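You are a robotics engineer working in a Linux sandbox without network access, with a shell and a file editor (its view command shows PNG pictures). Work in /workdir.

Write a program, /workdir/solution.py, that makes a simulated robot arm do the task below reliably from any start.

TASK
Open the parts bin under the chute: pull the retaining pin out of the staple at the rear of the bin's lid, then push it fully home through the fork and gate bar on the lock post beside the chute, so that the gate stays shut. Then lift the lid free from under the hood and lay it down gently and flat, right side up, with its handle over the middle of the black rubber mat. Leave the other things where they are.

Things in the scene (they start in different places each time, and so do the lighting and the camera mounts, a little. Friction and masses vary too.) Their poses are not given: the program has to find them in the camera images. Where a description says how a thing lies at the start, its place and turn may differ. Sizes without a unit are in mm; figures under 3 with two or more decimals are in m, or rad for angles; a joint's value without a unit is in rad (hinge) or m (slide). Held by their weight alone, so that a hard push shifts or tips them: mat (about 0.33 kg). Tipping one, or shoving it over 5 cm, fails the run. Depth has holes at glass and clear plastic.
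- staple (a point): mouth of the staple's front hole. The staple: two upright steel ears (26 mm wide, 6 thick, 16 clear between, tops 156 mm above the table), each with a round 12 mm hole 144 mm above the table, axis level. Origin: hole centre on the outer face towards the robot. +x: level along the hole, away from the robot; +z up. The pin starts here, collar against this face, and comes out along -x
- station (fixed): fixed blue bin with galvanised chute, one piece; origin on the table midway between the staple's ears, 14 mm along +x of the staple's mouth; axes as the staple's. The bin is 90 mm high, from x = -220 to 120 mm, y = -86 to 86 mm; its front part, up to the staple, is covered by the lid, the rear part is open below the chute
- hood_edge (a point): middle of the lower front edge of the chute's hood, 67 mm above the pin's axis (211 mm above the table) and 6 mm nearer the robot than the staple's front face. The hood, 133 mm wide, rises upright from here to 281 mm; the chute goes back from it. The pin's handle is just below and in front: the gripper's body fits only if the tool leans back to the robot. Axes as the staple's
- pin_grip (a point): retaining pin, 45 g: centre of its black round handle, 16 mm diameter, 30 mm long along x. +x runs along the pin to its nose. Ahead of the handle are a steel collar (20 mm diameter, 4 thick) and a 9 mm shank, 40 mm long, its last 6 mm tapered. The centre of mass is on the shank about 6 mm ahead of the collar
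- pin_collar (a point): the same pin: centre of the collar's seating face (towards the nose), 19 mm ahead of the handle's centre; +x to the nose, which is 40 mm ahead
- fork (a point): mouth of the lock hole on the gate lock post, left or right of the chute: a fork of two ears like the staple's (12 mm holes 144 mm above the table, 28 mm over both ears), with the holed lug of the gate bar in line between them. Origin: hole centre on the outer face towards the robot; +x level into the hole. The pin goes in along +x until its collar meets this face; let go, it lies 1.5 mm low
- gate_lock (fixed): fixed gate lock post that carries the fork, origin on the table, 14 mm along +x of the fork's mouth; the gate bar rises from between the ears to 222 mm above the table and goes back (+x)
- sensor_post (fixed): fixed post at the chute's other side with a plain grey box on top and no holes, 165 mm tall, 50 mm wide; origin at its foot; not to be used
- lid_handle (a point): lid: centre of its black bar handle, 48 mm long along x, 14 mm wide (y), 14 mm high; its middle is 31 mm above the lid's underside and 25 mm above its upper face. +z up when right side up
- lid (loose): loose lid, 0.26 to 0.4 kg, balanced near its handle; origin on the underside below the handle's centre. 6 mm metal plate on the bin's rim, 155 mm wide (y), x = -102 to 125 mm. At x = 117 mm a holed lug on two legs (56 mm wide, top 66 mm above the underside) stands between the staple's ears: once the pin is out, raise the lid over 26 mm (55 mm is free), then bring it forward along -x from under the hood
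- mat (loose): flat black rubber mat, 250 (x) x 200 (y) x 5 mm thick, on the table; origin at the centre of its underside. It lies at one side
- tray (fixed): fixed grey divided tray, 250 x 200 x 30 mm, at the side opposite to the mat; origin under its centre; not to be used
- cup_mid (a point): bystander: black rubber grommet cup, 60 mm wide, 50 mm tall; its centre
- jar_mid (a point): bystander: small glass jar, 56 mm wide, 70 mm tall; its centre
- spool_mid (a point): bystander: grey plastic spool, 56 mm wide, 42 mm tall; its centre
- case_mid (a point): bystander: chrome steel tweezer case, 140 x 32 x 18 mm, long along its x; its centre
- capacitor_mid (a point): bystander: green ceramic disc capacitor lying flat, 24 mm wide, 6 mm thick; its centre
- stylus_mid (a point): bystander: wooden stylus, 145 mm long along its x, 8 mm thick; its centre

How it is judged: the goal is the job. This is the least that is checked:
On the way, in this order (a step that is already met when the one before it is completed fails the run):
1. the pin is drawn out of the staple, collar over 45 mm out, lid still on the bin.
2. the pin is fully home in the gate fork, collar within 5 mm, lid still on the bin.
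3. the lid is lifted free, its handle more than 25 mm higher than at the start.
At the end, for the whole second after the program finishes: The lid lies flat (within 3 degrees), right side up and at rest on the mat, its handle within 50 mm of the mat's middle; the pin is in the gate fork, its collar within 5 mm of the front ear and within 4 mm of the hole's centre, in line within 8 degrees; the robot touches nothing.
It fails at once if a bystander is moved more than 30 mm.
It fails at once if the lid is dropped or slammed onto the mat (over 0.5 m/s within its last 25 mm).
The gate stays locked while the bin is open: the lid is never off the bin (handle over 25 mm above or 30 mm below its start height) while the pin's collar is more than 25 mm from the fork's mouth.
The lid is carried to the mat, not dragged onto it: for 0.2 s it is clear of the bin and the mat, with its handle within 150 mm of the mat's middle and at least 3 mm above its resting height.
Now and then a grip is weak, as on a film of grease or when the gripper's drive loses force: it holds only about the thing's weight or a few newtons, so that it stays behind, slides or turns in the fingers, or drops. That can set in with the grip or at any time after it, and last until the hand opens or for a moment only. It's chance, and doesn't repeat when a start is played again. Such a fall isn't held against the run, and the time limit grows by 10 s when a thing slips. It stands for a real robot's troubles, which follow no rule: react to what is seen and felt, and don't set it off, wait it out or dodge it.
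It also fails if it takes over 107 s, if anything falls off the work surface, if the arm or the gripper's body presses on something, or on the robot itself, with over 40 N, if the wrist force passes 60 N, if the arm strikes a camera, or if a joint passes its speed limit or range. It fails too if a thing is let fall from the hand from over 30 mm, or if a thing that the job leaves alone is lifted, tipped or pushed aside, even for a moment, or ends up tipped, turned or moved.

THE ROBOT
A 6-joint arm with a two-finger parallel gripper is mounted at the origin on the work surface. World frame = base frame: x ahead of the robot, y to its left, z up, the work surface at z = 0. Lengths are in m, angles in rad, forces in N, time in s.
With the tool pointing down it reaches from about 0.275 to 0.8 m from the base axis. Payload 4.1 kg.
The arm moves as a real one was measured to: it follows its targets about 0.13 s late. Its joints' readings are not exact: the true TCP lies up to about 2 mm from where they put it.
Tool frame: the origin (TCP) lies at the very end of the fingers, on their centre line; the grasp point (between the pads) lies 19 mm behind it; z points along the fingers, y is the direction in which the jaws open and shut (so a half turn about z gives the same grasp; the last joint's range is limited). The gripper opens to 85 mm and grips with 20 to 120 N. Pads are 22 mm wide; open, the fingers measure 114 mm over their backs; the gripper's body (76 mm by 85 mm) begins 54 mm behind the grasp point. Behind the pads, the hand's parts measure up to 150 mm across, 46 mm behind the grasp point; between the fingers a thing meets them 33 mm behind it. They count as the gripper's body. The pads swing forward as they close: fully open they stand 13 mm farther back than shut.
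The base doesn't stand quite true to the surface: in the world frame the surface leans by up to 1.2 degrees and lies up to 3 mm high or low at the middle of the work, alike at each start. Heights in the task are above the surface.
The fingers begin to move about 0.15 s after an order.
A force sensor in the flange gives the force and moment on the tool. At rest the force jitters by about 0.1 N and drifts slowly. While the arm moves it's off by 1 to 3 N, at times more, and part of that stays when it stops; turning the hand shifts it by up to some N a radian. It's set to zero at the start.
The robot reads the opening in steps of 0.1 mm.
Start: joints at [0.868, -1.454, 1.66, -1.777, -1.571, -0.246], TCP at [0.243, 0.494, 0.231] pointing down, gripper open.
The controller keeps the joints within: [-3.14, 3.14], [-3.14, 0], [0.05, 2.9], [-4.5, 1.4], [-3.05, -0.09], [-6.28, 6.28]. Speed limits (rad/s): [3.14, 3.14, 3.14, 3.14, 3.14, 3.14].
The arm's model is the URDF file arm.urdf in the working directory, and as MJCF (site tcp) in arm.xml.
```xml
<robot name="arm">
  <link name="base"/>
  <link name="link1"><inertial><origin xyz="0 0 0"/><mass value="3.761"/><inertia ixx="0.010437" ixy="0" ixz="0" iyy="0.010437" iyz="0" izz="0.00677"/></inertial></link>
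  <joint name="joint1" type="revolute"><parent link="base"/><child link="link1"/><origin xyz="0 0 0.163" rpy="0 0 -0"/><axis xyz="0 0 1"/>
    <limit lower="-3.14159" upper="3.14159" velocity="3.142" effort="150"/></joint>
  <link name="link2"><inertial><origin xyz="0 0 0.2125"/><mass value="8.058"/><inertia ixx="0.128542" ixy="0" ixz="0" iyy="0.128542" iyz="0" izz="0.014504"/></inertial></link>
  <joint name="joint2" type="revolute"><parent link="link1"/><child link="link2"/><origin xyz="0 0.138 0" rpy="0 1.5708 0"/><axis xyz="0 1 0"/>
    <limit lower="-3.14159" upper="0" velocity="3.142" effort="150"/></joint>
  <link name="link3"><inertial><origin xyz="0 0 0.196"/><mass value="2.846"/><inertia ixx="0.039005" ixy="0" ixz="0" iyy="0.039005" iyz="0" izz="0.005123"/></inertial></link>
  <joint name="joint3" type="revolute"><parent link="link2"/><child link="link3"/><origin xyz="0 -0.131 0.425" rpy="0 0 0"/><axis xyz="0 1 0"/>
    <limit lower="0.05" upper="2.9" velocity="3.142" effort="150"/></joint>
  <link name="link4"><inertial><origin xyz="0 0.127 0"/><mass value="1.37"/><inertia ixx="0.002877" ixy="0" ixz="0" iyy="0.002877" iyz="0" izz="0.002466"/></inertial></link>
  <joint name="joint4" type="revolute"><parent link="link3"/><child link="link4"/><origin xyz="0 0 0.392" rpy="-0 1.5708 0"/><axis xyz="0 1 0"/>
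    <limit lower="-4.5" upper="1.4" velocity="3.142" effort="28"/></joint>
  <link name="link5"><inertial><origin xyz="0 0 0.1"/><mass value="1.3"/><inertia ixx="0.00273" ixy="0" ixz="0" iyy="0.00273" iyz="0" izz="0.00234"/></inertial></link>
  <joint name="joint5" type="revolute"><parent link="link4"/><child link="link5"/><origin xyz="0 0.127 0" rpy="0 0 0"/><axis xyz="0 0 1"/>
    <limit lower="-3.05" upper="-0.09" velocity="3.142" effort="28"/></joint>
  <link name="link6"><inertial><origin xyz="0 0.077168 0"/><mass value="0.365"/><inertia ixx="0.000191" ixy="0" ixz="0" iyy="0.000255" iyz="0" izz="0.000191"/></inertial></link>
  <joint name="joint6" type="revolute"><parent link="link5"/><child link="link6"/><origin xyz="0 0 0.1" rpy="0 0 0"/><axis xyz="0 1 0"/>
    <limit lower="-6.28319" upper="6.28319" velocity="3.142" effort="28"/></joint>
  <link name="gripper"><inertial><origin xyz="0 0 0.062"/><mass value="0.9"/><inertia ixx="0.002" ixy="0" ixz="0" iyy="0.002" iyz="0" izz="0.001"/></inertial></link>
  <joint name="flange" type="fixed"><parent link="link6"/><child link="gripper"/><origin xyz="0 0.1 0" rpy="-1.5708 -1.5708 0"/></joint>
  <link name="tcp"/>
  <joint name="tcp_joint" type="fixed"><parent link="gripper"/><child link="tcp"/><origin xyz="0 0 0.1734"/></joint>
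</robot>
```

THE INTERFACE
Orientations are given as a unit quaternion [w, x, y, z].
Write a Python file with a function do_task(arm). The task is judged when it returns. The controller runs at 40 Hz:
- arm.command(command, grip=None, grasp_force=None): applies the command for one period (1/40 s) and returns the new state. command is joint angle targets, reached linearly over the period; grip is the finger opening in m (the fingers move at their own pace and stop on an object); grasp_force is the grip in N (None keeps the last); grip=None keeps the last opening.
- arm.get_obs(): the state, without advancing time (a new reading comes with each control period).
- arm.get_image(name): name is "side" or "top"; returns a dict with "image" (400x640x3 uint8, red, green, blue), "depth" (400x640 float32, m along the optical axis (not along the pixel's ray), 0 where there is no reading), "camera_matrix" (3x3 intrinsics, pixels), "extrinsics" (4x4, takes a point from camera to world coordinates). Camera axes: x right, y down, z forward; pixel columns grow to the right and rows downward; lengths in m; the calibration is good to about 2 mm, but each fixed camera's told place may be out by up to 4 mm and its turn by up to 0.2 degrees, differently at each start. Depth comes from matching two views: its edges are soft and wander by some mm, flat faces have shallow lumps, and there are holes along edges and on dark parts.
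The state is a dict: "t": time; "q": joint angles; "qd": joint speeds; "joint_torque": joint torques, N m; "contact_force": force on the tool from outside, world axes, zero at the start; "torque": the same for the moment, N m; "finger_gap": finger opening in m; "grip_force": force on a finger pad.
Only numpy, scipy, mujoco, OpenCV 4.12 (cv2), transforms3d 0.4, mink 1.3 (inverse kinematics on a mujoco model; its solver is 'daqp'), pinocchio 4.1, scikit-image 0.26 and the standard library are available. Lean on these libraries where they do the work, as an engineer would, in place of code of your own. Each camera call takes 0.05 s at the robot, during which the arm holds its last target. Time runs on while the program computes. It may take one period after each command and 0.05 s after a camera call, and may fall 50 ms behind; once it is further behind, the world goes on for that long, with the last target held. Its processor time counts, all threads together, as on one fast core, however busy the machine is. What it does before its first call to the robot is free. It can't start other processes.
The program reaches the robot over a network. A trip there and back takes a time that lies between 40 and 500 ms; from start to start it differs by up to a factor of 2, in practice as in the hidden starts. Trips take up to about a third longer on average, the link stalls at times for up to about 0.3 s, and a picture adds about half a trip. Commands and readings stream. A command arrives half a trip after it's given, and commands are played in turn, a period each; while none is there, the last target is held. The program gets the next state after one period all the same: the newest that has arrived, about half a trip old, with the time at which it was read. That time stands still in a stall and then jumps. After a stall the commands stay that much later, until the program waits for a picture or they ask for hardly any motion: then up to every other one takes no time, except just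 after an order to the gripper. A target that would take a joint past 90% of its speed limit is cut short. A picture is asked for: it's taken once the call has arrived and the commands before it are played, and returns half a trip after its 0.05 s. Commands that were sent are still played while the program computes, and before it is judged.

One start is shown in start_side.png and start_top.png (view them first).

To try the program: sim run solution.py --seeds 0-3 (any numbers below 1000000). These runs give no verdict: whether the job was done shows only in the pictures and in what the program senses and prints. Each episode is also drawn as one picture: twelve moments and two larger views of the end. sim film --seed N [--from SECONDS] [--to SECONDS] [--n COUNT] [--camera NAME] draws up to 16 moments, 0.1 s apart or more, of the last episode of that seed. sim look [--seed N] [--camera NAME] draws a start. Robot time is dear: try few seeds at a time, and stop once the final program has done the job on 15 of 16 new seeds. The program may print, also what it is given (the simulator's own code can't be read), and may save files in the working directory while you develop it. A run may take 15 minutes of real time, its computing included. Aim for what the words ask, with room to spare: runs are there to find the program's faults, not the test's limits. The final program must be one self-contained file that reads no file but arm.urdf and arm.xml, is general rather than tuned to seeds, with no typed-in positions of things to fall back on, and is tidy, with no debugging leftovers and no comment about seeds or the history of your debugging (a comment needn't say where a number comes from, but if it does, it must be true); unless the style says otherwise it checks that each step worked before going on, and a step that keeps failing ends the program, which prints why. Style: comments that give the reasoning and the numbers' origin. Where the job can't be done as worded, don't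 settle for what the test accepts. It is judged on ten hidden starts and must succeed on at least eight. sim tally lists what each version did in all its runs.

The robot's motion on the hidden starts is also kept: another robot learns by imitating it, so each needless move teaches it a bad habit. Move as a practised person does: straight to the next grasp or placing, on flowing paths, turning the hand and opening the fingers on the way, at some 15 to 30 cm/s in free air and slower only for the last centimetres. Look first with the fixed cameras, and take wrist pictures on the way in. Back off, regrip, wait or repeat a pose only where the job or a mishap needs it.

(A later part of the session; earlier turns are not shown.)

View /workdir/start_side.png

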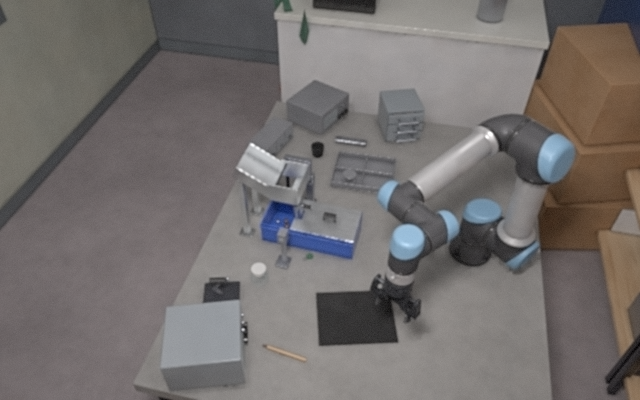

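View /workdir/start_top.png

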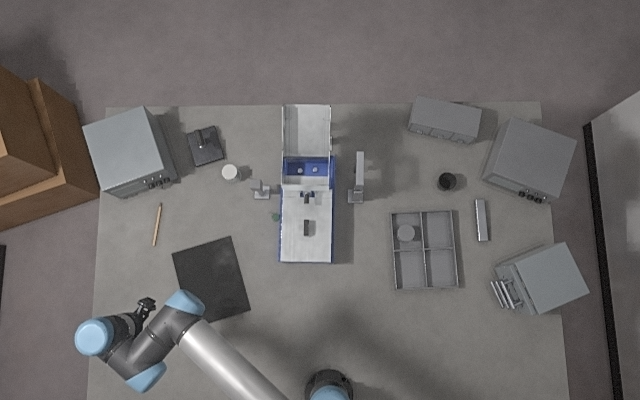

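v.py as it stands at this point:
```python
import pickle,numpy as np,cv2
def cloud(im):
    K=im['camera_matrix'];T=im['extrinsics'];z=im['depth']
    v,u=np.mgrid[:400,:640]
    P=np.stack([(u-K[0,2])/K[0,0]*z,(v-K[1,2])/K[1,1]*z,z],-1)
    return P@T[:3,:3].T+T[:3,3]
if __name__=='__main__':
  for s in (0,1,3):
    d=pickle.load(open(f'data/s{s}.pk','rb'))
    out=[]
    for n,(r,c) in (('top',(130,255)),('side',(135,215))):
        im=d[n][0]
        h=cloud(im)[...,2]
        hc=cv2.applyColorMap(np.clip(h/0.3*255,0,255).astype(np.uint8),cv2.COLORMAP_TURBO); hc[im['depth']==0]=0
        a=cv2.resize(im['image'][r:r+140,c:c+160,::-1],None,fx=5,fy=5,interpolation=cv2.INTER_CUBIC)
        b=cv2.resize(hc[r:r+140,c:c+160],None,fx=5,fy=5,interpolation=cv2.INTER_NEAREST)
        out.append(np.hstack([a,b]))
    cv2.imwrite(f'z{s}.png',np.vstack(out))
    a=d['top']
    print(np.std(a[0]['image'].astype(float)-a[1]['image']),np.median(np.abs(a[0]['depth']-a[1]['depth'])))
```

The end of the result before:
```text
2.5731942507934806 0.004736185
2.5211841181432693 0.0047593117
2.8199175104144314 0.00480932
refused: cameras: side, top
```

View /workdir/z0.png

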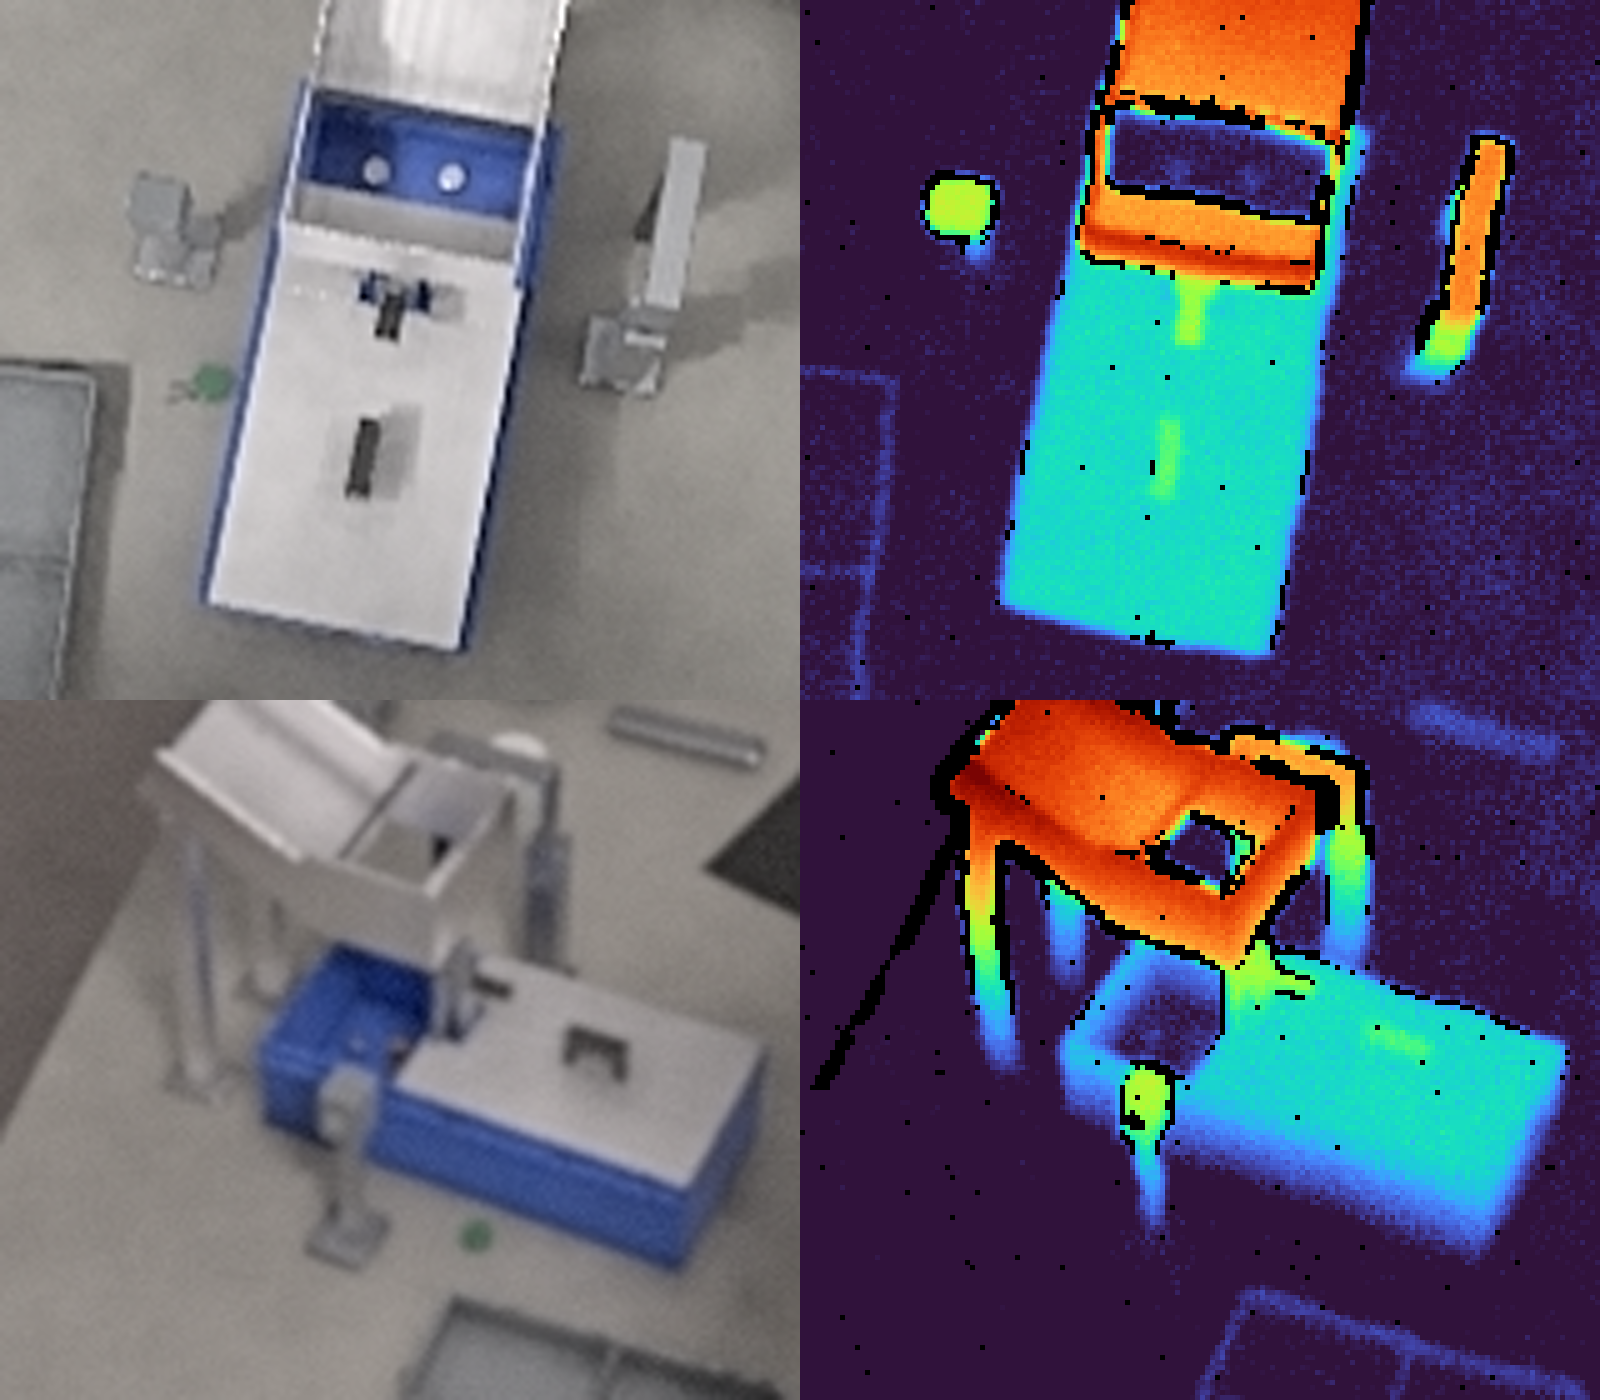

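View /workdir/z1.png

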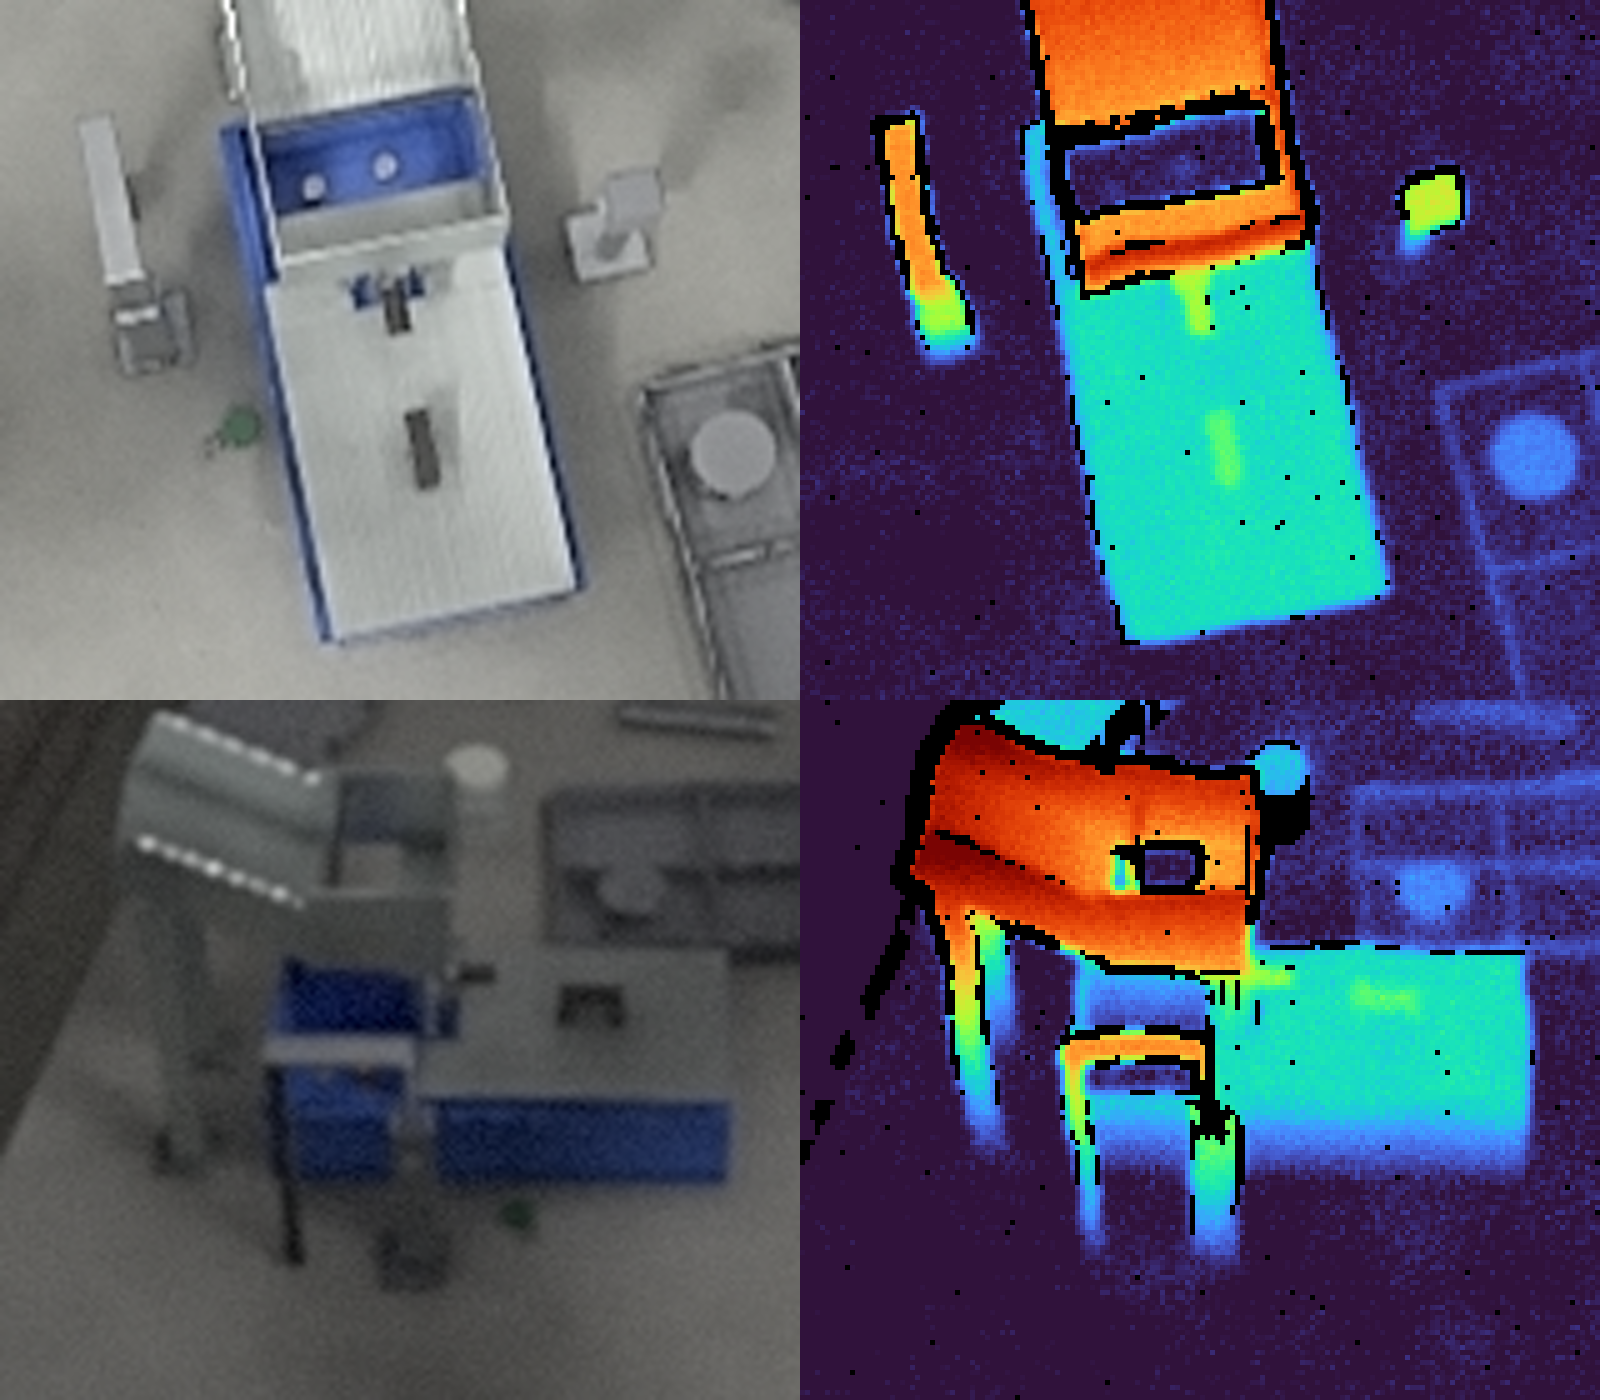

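```bash
cd /workdir; cat > g.py <<'E'
import pickle,numpy as np,cv2
from v import cloud
from scipy import ndimage as ni
def plane(P,ok):
    m=ok&(abs(P[...,2])<0.03)&(P[...,0]>0.15)&(P[...,0]<0.85)&(abs(P[...,1])<0.6)
    Q=P[m];A=np.c_[Q[:,:2]-[0.55,0],np.ones(len(Q))];k=np.ones(len(Q),bool)
    for t in (0.012,0.008,0.006,0.006,0.006):
        c=np.linalg.lstsq(A[k],Q[k,2],rcond=None)[0];k=abs(A@c-Q[:,2])<t
    return c
def proj(im,X):
    T=im['extrinsics'];K=im['camera_matrix'];c=(X-T[:3,3])@T[:3,:3]
    return (c[...,:2]/c[...,2:]*[K[0,0],K[1,1]]+K[:2,2]).astype(np.float32)
if __name__=='__main__':
  tiles=[];res=[]
  for s in range(6):
    d=pickle.load(open(f'data/s{s}.pk','rb'))
    for n in ('side','top'):
      for im in d[n][:2]:
        P=cloud(im);c=plane(P,im['depth']>0)
        h=P[...,2]-((P[...,0]-.55)*c[0]+P[...,1]*c[1]+c[2])
        m=(abs(h-0.096)<0.01)&(im['depth']>0)&(abs(P[...,1])<0.2)&(P[...,0]>0.3)&(P[...,0]<0.75)
        m=ni.binary_opening(ni.binary_closing(m),iterations=2);l,_=ni.label(m);m=l==np.argmax(np.bincount(l[l>0]))
        r=cv2.minAreaRect(P[m][:,:2].astype(np.float32))
        print(s,n,np.round(c*1000,1),np.round(np.median(h[m])*1000,1),np.round(np.std(h[m])*1000,1),np.round(r[0],4),np.round(r[1],3),round(r[2],1))
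    res.append(cv2.applyColorMap(np.clip(128+h*12000,0,255).astype(np.uint8),cv2.COLORMAP_TURBO))
    a=np.radians((r[2]+45)%90-45);ex=np.array([np.cos(a),np.sin(a)]);ey=np.array([-ex[1],ex[0]])
    img=np.mean([i['image'] for i in d['top']],0).astype(np.uint8)
    row=[]
    for z in (0.15,0.222):
        xx,yy=np.meshgrid(np.arange(0.27,-0.03,-0.001),np.arange(0.25,-0.25,-0.001),indexing='ij')
        XY=np.array(r[0])+xx[...,None]*ex+yy[...,None]*ey
        X=np.dstack([XY,z+(XY[...,0]-.55)*c[0]+XY[...,1]*c[1]+c[2]])
        uv=proj(im,X);row.append(cv2.remap(img,uv,None,cv2.INTER_CUBIC)[...,::-1])
    row.append(cv2.applyColorMap(np.clip(cv2.remap(np.where(im['depth']>0,h,0).astype(np.float32),uv,None,cv2.INTER_NEAREST)*850,0,255).astype(np.uint8),cv2.COLORMAP_TURBO))
    tiles.append(np.hstack(row))
  cv2.imwrite('a.png',np.vstack(tiles));cv2.imwrite('b.png',np.vstack([np.hstack(res[i:i+2]) for i in (0,2)]))
E
python3 g.py
```

View /workdir/a.png

View /workdir/b.png

```text
0 side [-11.4 -14.8  -4.3] 96.4 80.7 [0.4698 0.6279] [0.254 1.463] 4.7
0 side [ -9.4 -14.5  -4.6] 96.1 81.0 [0.4688 0.6291] [0.253 1.46 ] 4.7
0 top [ -8.8 -13.8   0.1] 94.2 81.7 [0.488  0.0007] [0.164 0.287] 79.3
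0 top [ -9.1 -13.5   0. ] 94.4 118.5 [0.4884 0.0012] [0.165 0.287] 79.1
1 side [ -9.6 -15.2   1.9] 94.3 97.8 [0.4336 0.6289] [0.226 1.493] 8.7
1 side [ -8.7 -15.7   2.1] 94.4 109.7 [0.3912 0.6176] [0.227 1.499] 12.4
1 top [ -8.7 -10.2   1.7] 94.7 109.3 [ 0.4886 -0.0307] [0.295 0.166] 8.1
1 top [ -8.3 -10.    1.6] 94.9 111.7 [ 0.4893 -0.0304] [0.295 0.168] 8.6
2 side [ -4.1 -13.8  -0.3] 94.9 59.5 [0.483  0.6234] [0.256 1.515] 5.8
2 side [ -4.5 -15.2  -0. ] 93.9 115.3 [0.4831 0.6242] [0.253 1.514] 5.9
2 top [ -6.2 -14.8   4.2] 95.7 84.4 [ 0.4888 -0.0293] [0.163 0.318] 80.6
2 top [ -5.9 -14.8   4.2] 95.2 75.8 [ 0.4901 -0.0307] [0.163 0.319] 81.5
3 side [ -6.9 -19.9   7.3] 95.9 78.3 [0.4716 0.619 ] [0.233 1.538] 7.0
3 side [ -7.9 -20.2   7.1] 94.9 99.5 [0.4712 0.6179] [0.232 1.54 ] 6.9
3 top [ -7.2 -17.    3. ] 94.4 81.2 [ 0.505  -0.0645] [0.173 0.314] 86.4
3 top [ -7.3 -16.8   3.1] 94.5 100.4 [ 0.5047 -0.0655] [0.178 0.311] 86.9
4 side [ -4.2 -14.6  -1.1] 93.8 105.2 [0.493  0.6292] [0.249 1.442] 5.6
4 side [ -6.1 -15.   -1. ] 94.5 87.9 [0.4928 0.6309] [0.246 1.44 ] 5.7
4 top [ -9.  -14.1  -2. ] 94.4 97.5 [0.4939 0.0139] [0.166 0.322] 82.0
4 top [ -8.6 -14.3  -2.1] 94.7 97.4 [0.4936 0.0115] [0.164 0.321] 80.3
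5 side [ -6.5 -13.    4.6] 95.6 66.1 [0.4906 0.6529] [0.251 1.458] 7.8
5 side [ -7.6 -12.2   4.3] 95.8 80.9 [0.4933 0.6494] [0.255 1.466] 7.8
5 top [ -7.8 -13.9   3.4] 94.2 91.6 [0.5109 0.0141] [0.165 0.345] 86.3
5 top [ -8.  -13.6   3.3] 94.3 83.8 [0.5118 0.0167] [0.163 0.348] 82.8
```

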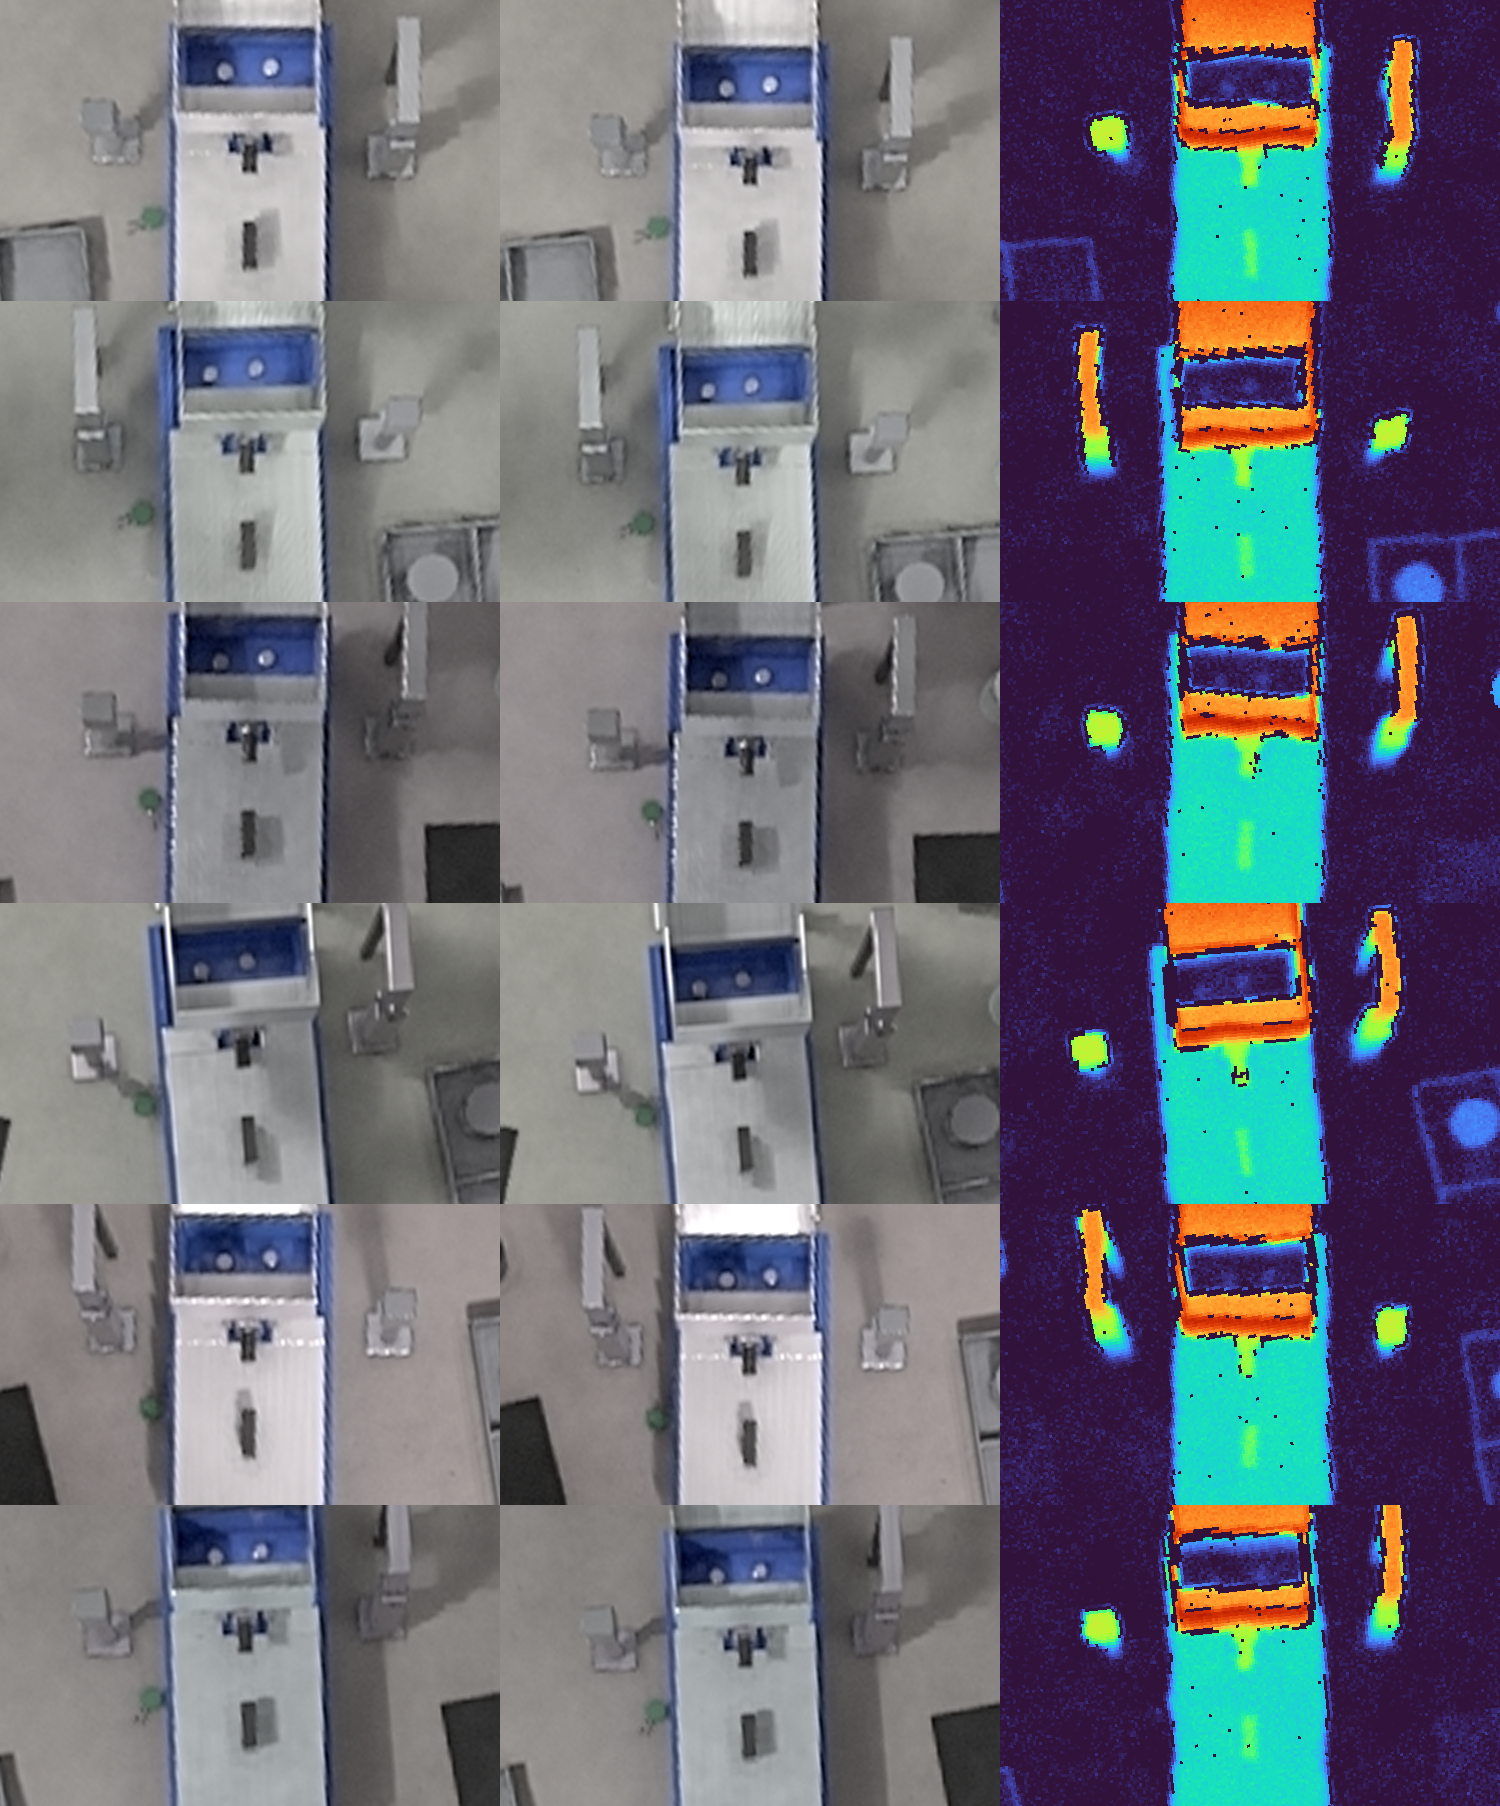

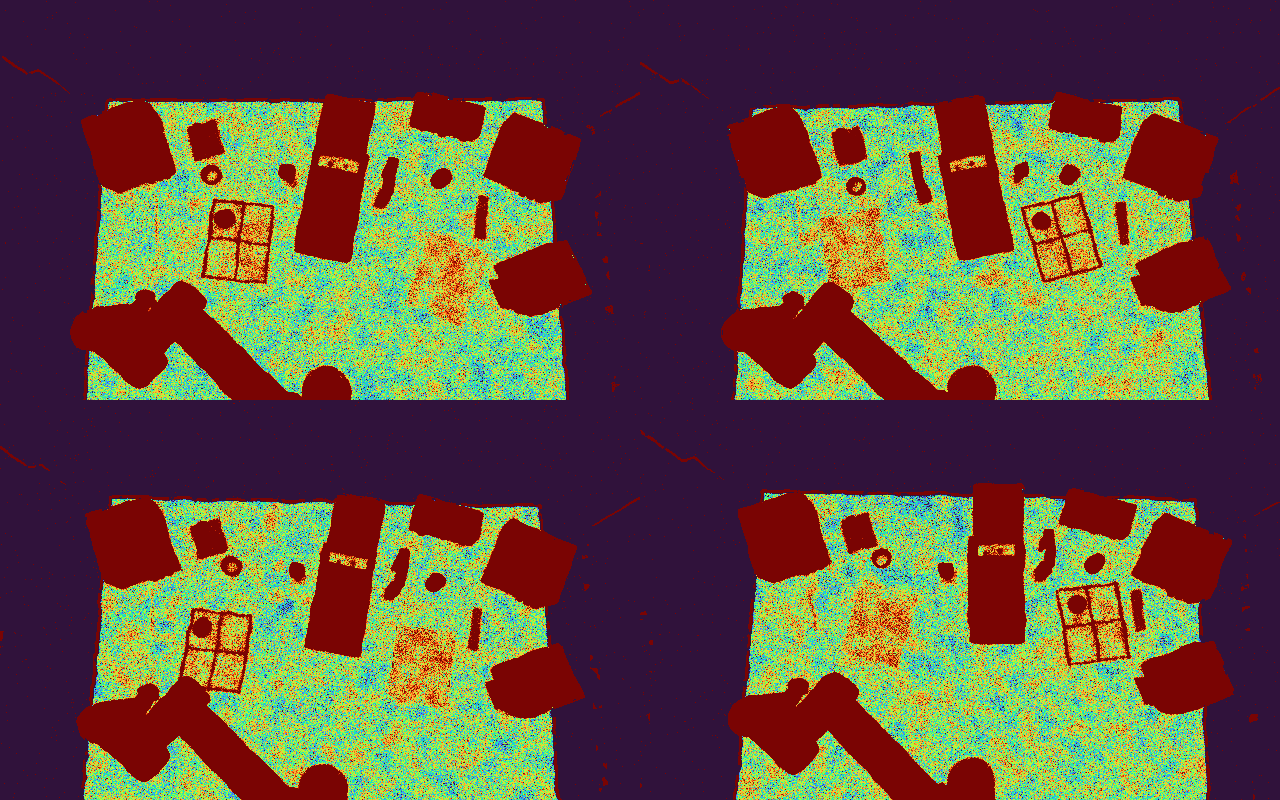

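```bash
cd /workdir; cat > g2.py <<'E'
import pickle,numpy as np,cv2
from v import cloud
from g import plane,proj
from scipy import ndimage as ni
import matplotlib
E
python3 g2.py; cat > g2.py <<'E'
import pickle,numpy as np,cv2
from v import cloud
from g import plane,proj
from scipy import ndimage as ni
np.set_printoptions(precision=2,suppress=True,linewidth=200)
def ortho(im,img,c,pose,z,xs,ys,interp=cv2.INTER_CUBIC):
    a=pose[2];ex=np.array([np.cos(a),np.sin(a)]);ey=np.array([-ex[1],ex[0]])
    xx,yy=np.meshgrid(xs,ys,indexing='ij');XY=pose[:2]+xx[...,None]*ex+yy[...,None]*ey
    X=np.dstack([XY,(XY[...,0]-.55)*c[0]+XY[...,1]*c[1]+c[2]]);X=X+z*np.array([-c[0],-c[1],1])
    uv=proj(im,X)
    if img.ndim==2: return ni.map_coordinates(img,[uv[...,1],uv[...,0]],order=1)
    return np.dstack([ni.map_coordinates(img[...,k],[uv[...,1],uv[...,0]],order=3) for k in range(3)])
def move(p,x,y,t=0):
    a=p[2];return p+[x*np.cos(a)-y*np.sin(a),x*np.sin(a)+y*np.cos(a),t]
tiles=[];t2=[]
for s in range(6):
  d=pickle.load(open(f'data/s{s}.pk','rb'))
  for im in d['top'][:2]:
    P=cloud(im);c=plane(P,im['depth']>0);img=im['image'].astype(float)
    h=P[...,2]-((P[...,0]-.55)*c[0]+P[...,1]*c[1]+c[2]);h[im['depth']==0]=np.nan
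    m=(abs(h-0.096)<0.012)&(abs(P[...,1])<0.3)&(P[...,0]>0.25)&(P[...,0]<0.75)
    m=ni.binary_opening(ni.binary_fill_holes(ni.binary_closing(m)),iterations=5);l,_=ni.label(m);m=(l==np.argmax(np.bincount(l[l>0])))&(abs(h-0.096)<0.012)
    r=cv2.minAreaRect(P[m][:,:2].astype(np.float32));a=np.radians((r[2]+45)%90-45)
    p=np.array([*r[0],a])
    for it in range(3):
        xs=np.arange(-0.08,0.08,0.004);e=[]
        for sg in (1,-1):
            ys=sg*0.0775+np.arange(-0.01,0.01,0.00025)
            o=ortho(im,img,c,p,0.096,xs,ys)[...,0]
            g=-sg*np.gradient(o,axis=1);e.append(ys[g.argmax(1)])
        k=np.polyfit(xs,(e[0]+e[1])/2,1);w=np.mean(e[0]-e[1])
        xs=-0.1+np.arange(-0.025,0.025,0.00025)
        o=ortho(im,img,c,p,0.096,xs,np.arange(-.06,.06,.003))[...,0].mean(1)
        xf=xs[np.gradient(o).argmax()]
        p=move(p,xf+0.102,k[1],k[0])
    st=move(p,0.117,0)
    def blob(x0,z,lx,ly):
        xs=x0+np.arange(-lx,lx,.0005);ys=np.arange(-ly,ly,.0005)
        o=ortho(im,img,c,st,z,xs,ys).mean(2);t=(o.min()+np.percentile(o,75))/2;w=np.clip(t-o,0,10)
        return np.array([(w.sum(1)@xs),(w.sum(0)@ys)])/w.sum()*1000
    mb=(abs(h-0.222)<0.012);Q=P[mb][:,:2]-st[:2];a=st[2];Q=Q@np.array([[np.cos(a),-np.sin(a)],[np.sin(a),np.cos(a)]])
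    Q=Q[(abs(Q[:,1])>0.1)&(abs(Q[:,1])<0.22)&(abs(Q[:,0]-.05)<0.12)]
    gy=np.median(Q[:,1]);gx=np.percentile(Q[:,0],[1,99]);kk=np.polyfit(Q[:,0],Q[:,1],1)
    g=move(st,gx.mean(),gy)
    best=[]
    ys=np.arange(-0.02,0.02,0.00025)
    for t in np.radians(np.arange(-6,6.1,.25)):
        o=ortho(im,img,c,g+[0,0,t],0.222,np.arange(-.04,.041,.004),ys)
        gr=np.linalg.norm(np.gradient(o,axis=1),axis=2).mean(0);n=len(ys)//2
        i=gr[:n].argmax();j=n+gr[n:].argmax();best.append((gr[i]+gr[j],np.degrees(t),(ys[i]+ys[j])/2*1e3,(ys[j]-ys[i])*1e3))
    b=max(best);g=move(g,0,b[2]/1e3)
    xs=np.arange(-0.065,0.065,.00025);o=ortho(im,img,c,g,0.222,xs,np.arange(-.006,.0061,.002)).mean(1);gr=np.linalg.norm(np.gradient(o,axis=0),axis=1)
    x0=xs[gr[:90].argmax()];x1=xs[-90+gr[-90:].argmax()]
    print(s,st[:2]*1e3,round(np.degrees(st[2]),2),'w',round(w*1e3,1),'lh',blob(-.117,.127,.035,.012),'pin',blob(-.036,.146,.018,.012),'gate',gx*1e3,round(gy*1e3,1),round(np.degrees(kk[0]),1),np.array(b),(np.array([x0,x1])+gx.mean())*1e3)
  g=move(g,x1,0)
  img=np.mean([i['image'] for i in d['top']],0)
  tiles.append(np.vstack([ortho(im,img,c,g,z,np.arange(0.02,-0.17,-.0003),np.arange(.04,-.04,-.0003)) for z in (.222,.156)]))
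o=np.hstack(tiles);cv2.imwrite('a.png',np.clip((o[...,::-1]-40)*1.5,0,255).astype(np.uint8))
E
python3 g2.py
```

View /workdir/a.png

```text
0 [629.71 -27.68] -11.23 w 155.3 lh [-117.36   -0.21] pin [-31.31  -0.59] gate [-11.88  85.61] -149.1 -0.9 [15.32  0.   -3.12 20.25] [-28.13  88.12]
0 [629.75 -27.6 ] -11.2 w 155.4 lh [-117.42   -0.21] pin [-31.12  -0.71] gate [-12.    83.13] -149.5 -0.0 [15.32  0.   -2.75 20.5 ] [-29.44  88.06]
1 [632.91  -5.67] 10.25 w 154.9 lh [-118.52    0.26] pin [-32.29  -0.66] gate [ 1.82 95.24] 157.9 0.6 [13.78  0.   -3.   20.  ] [-0.22 98.78]
1 [632.92  -5.7 ] 10.24 w 155.0 lh [-118.39    0.21] pin [-32.1   -0.64] gate [ 3.28 95.4 ] 157.3 0.3 [13.68  0.   -2.5  20.  ] [-0.16 98.34]
2 [646.51 -55.64] -9.25 w 155.5 lh [-117.14   -1.02] pin [-30.95  -2.23] gate [ 0.03 94.76] -154.4 1.3 [18.3  -0.25 -0.62 21.75] [-0.61 99.14]
2 [646.49 -55.59] -9.23 w 155.4 lh [-117.03   -0.99] pin [-30.99  -2.11] gate [-0.6  97.63] -155.3 -0.1 [18.37 -0.25  0.13 21.75] [ -0.73 100.02]
3 [658.25 -65.98] 1.93 w 155.2 lh [-118.09    0.01] pin [-31.67  -1.3 ] gate [ 1.35 96.1 ] -149.8 0.6 [20.15 -1.75 -2.12 21.25] [-1.28 99.22]
3 [658.08 -66.02] 1.91 w 155.2 lh [-117.83    0.02] pin [-31.5   -1.24] gate [ 0.4  94.29] -149.7 0.9 [20.34 -0.25 -1.87 21.75] [-1.15 99.35]
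4 [651.92 -15.63] -9.88 w 154.8 lh [-116.55    0.82] pin [-31.62   0.68] gate [  8.8  102.32] 157.0 -0.3 [15.55  0.   -2.5  20.  ] [  3.81 103.81]
4 [652.09 -15.7 ] -9.91 w 154.8 lh [-116.69    0.79] pin [-31.62   0.68] gate [  7.43 100.45] 157.6 1.6 [15.62  0.   -3.12 20.25] [  3.69 103.69]
5 [682.03  -0.4 ] -5.04 w 154.5 lh [-117.56   -1.02] pin [-31.76  -0.79] gate [ 7.81 99.5 ] -148.3 -1.6 [15.86  0.   -1.37 19.75] [  6.15 104.4 ]
5 [681.92  -0.38] -5.04 w 154.5 lh [-117.41   -0.93] pin [-31.65  -0.84] gate [  7.87 102.48] -148.6 -0.9 [15.73  0.25 -1.25 20.  ] [  6.18 104.68]
Traceback (most recent call last):
  File "/workdir/g2.py", line 5, in <module>
    import matplotlib
ModuleNotFoundError: No module named 'matplotlib'
```

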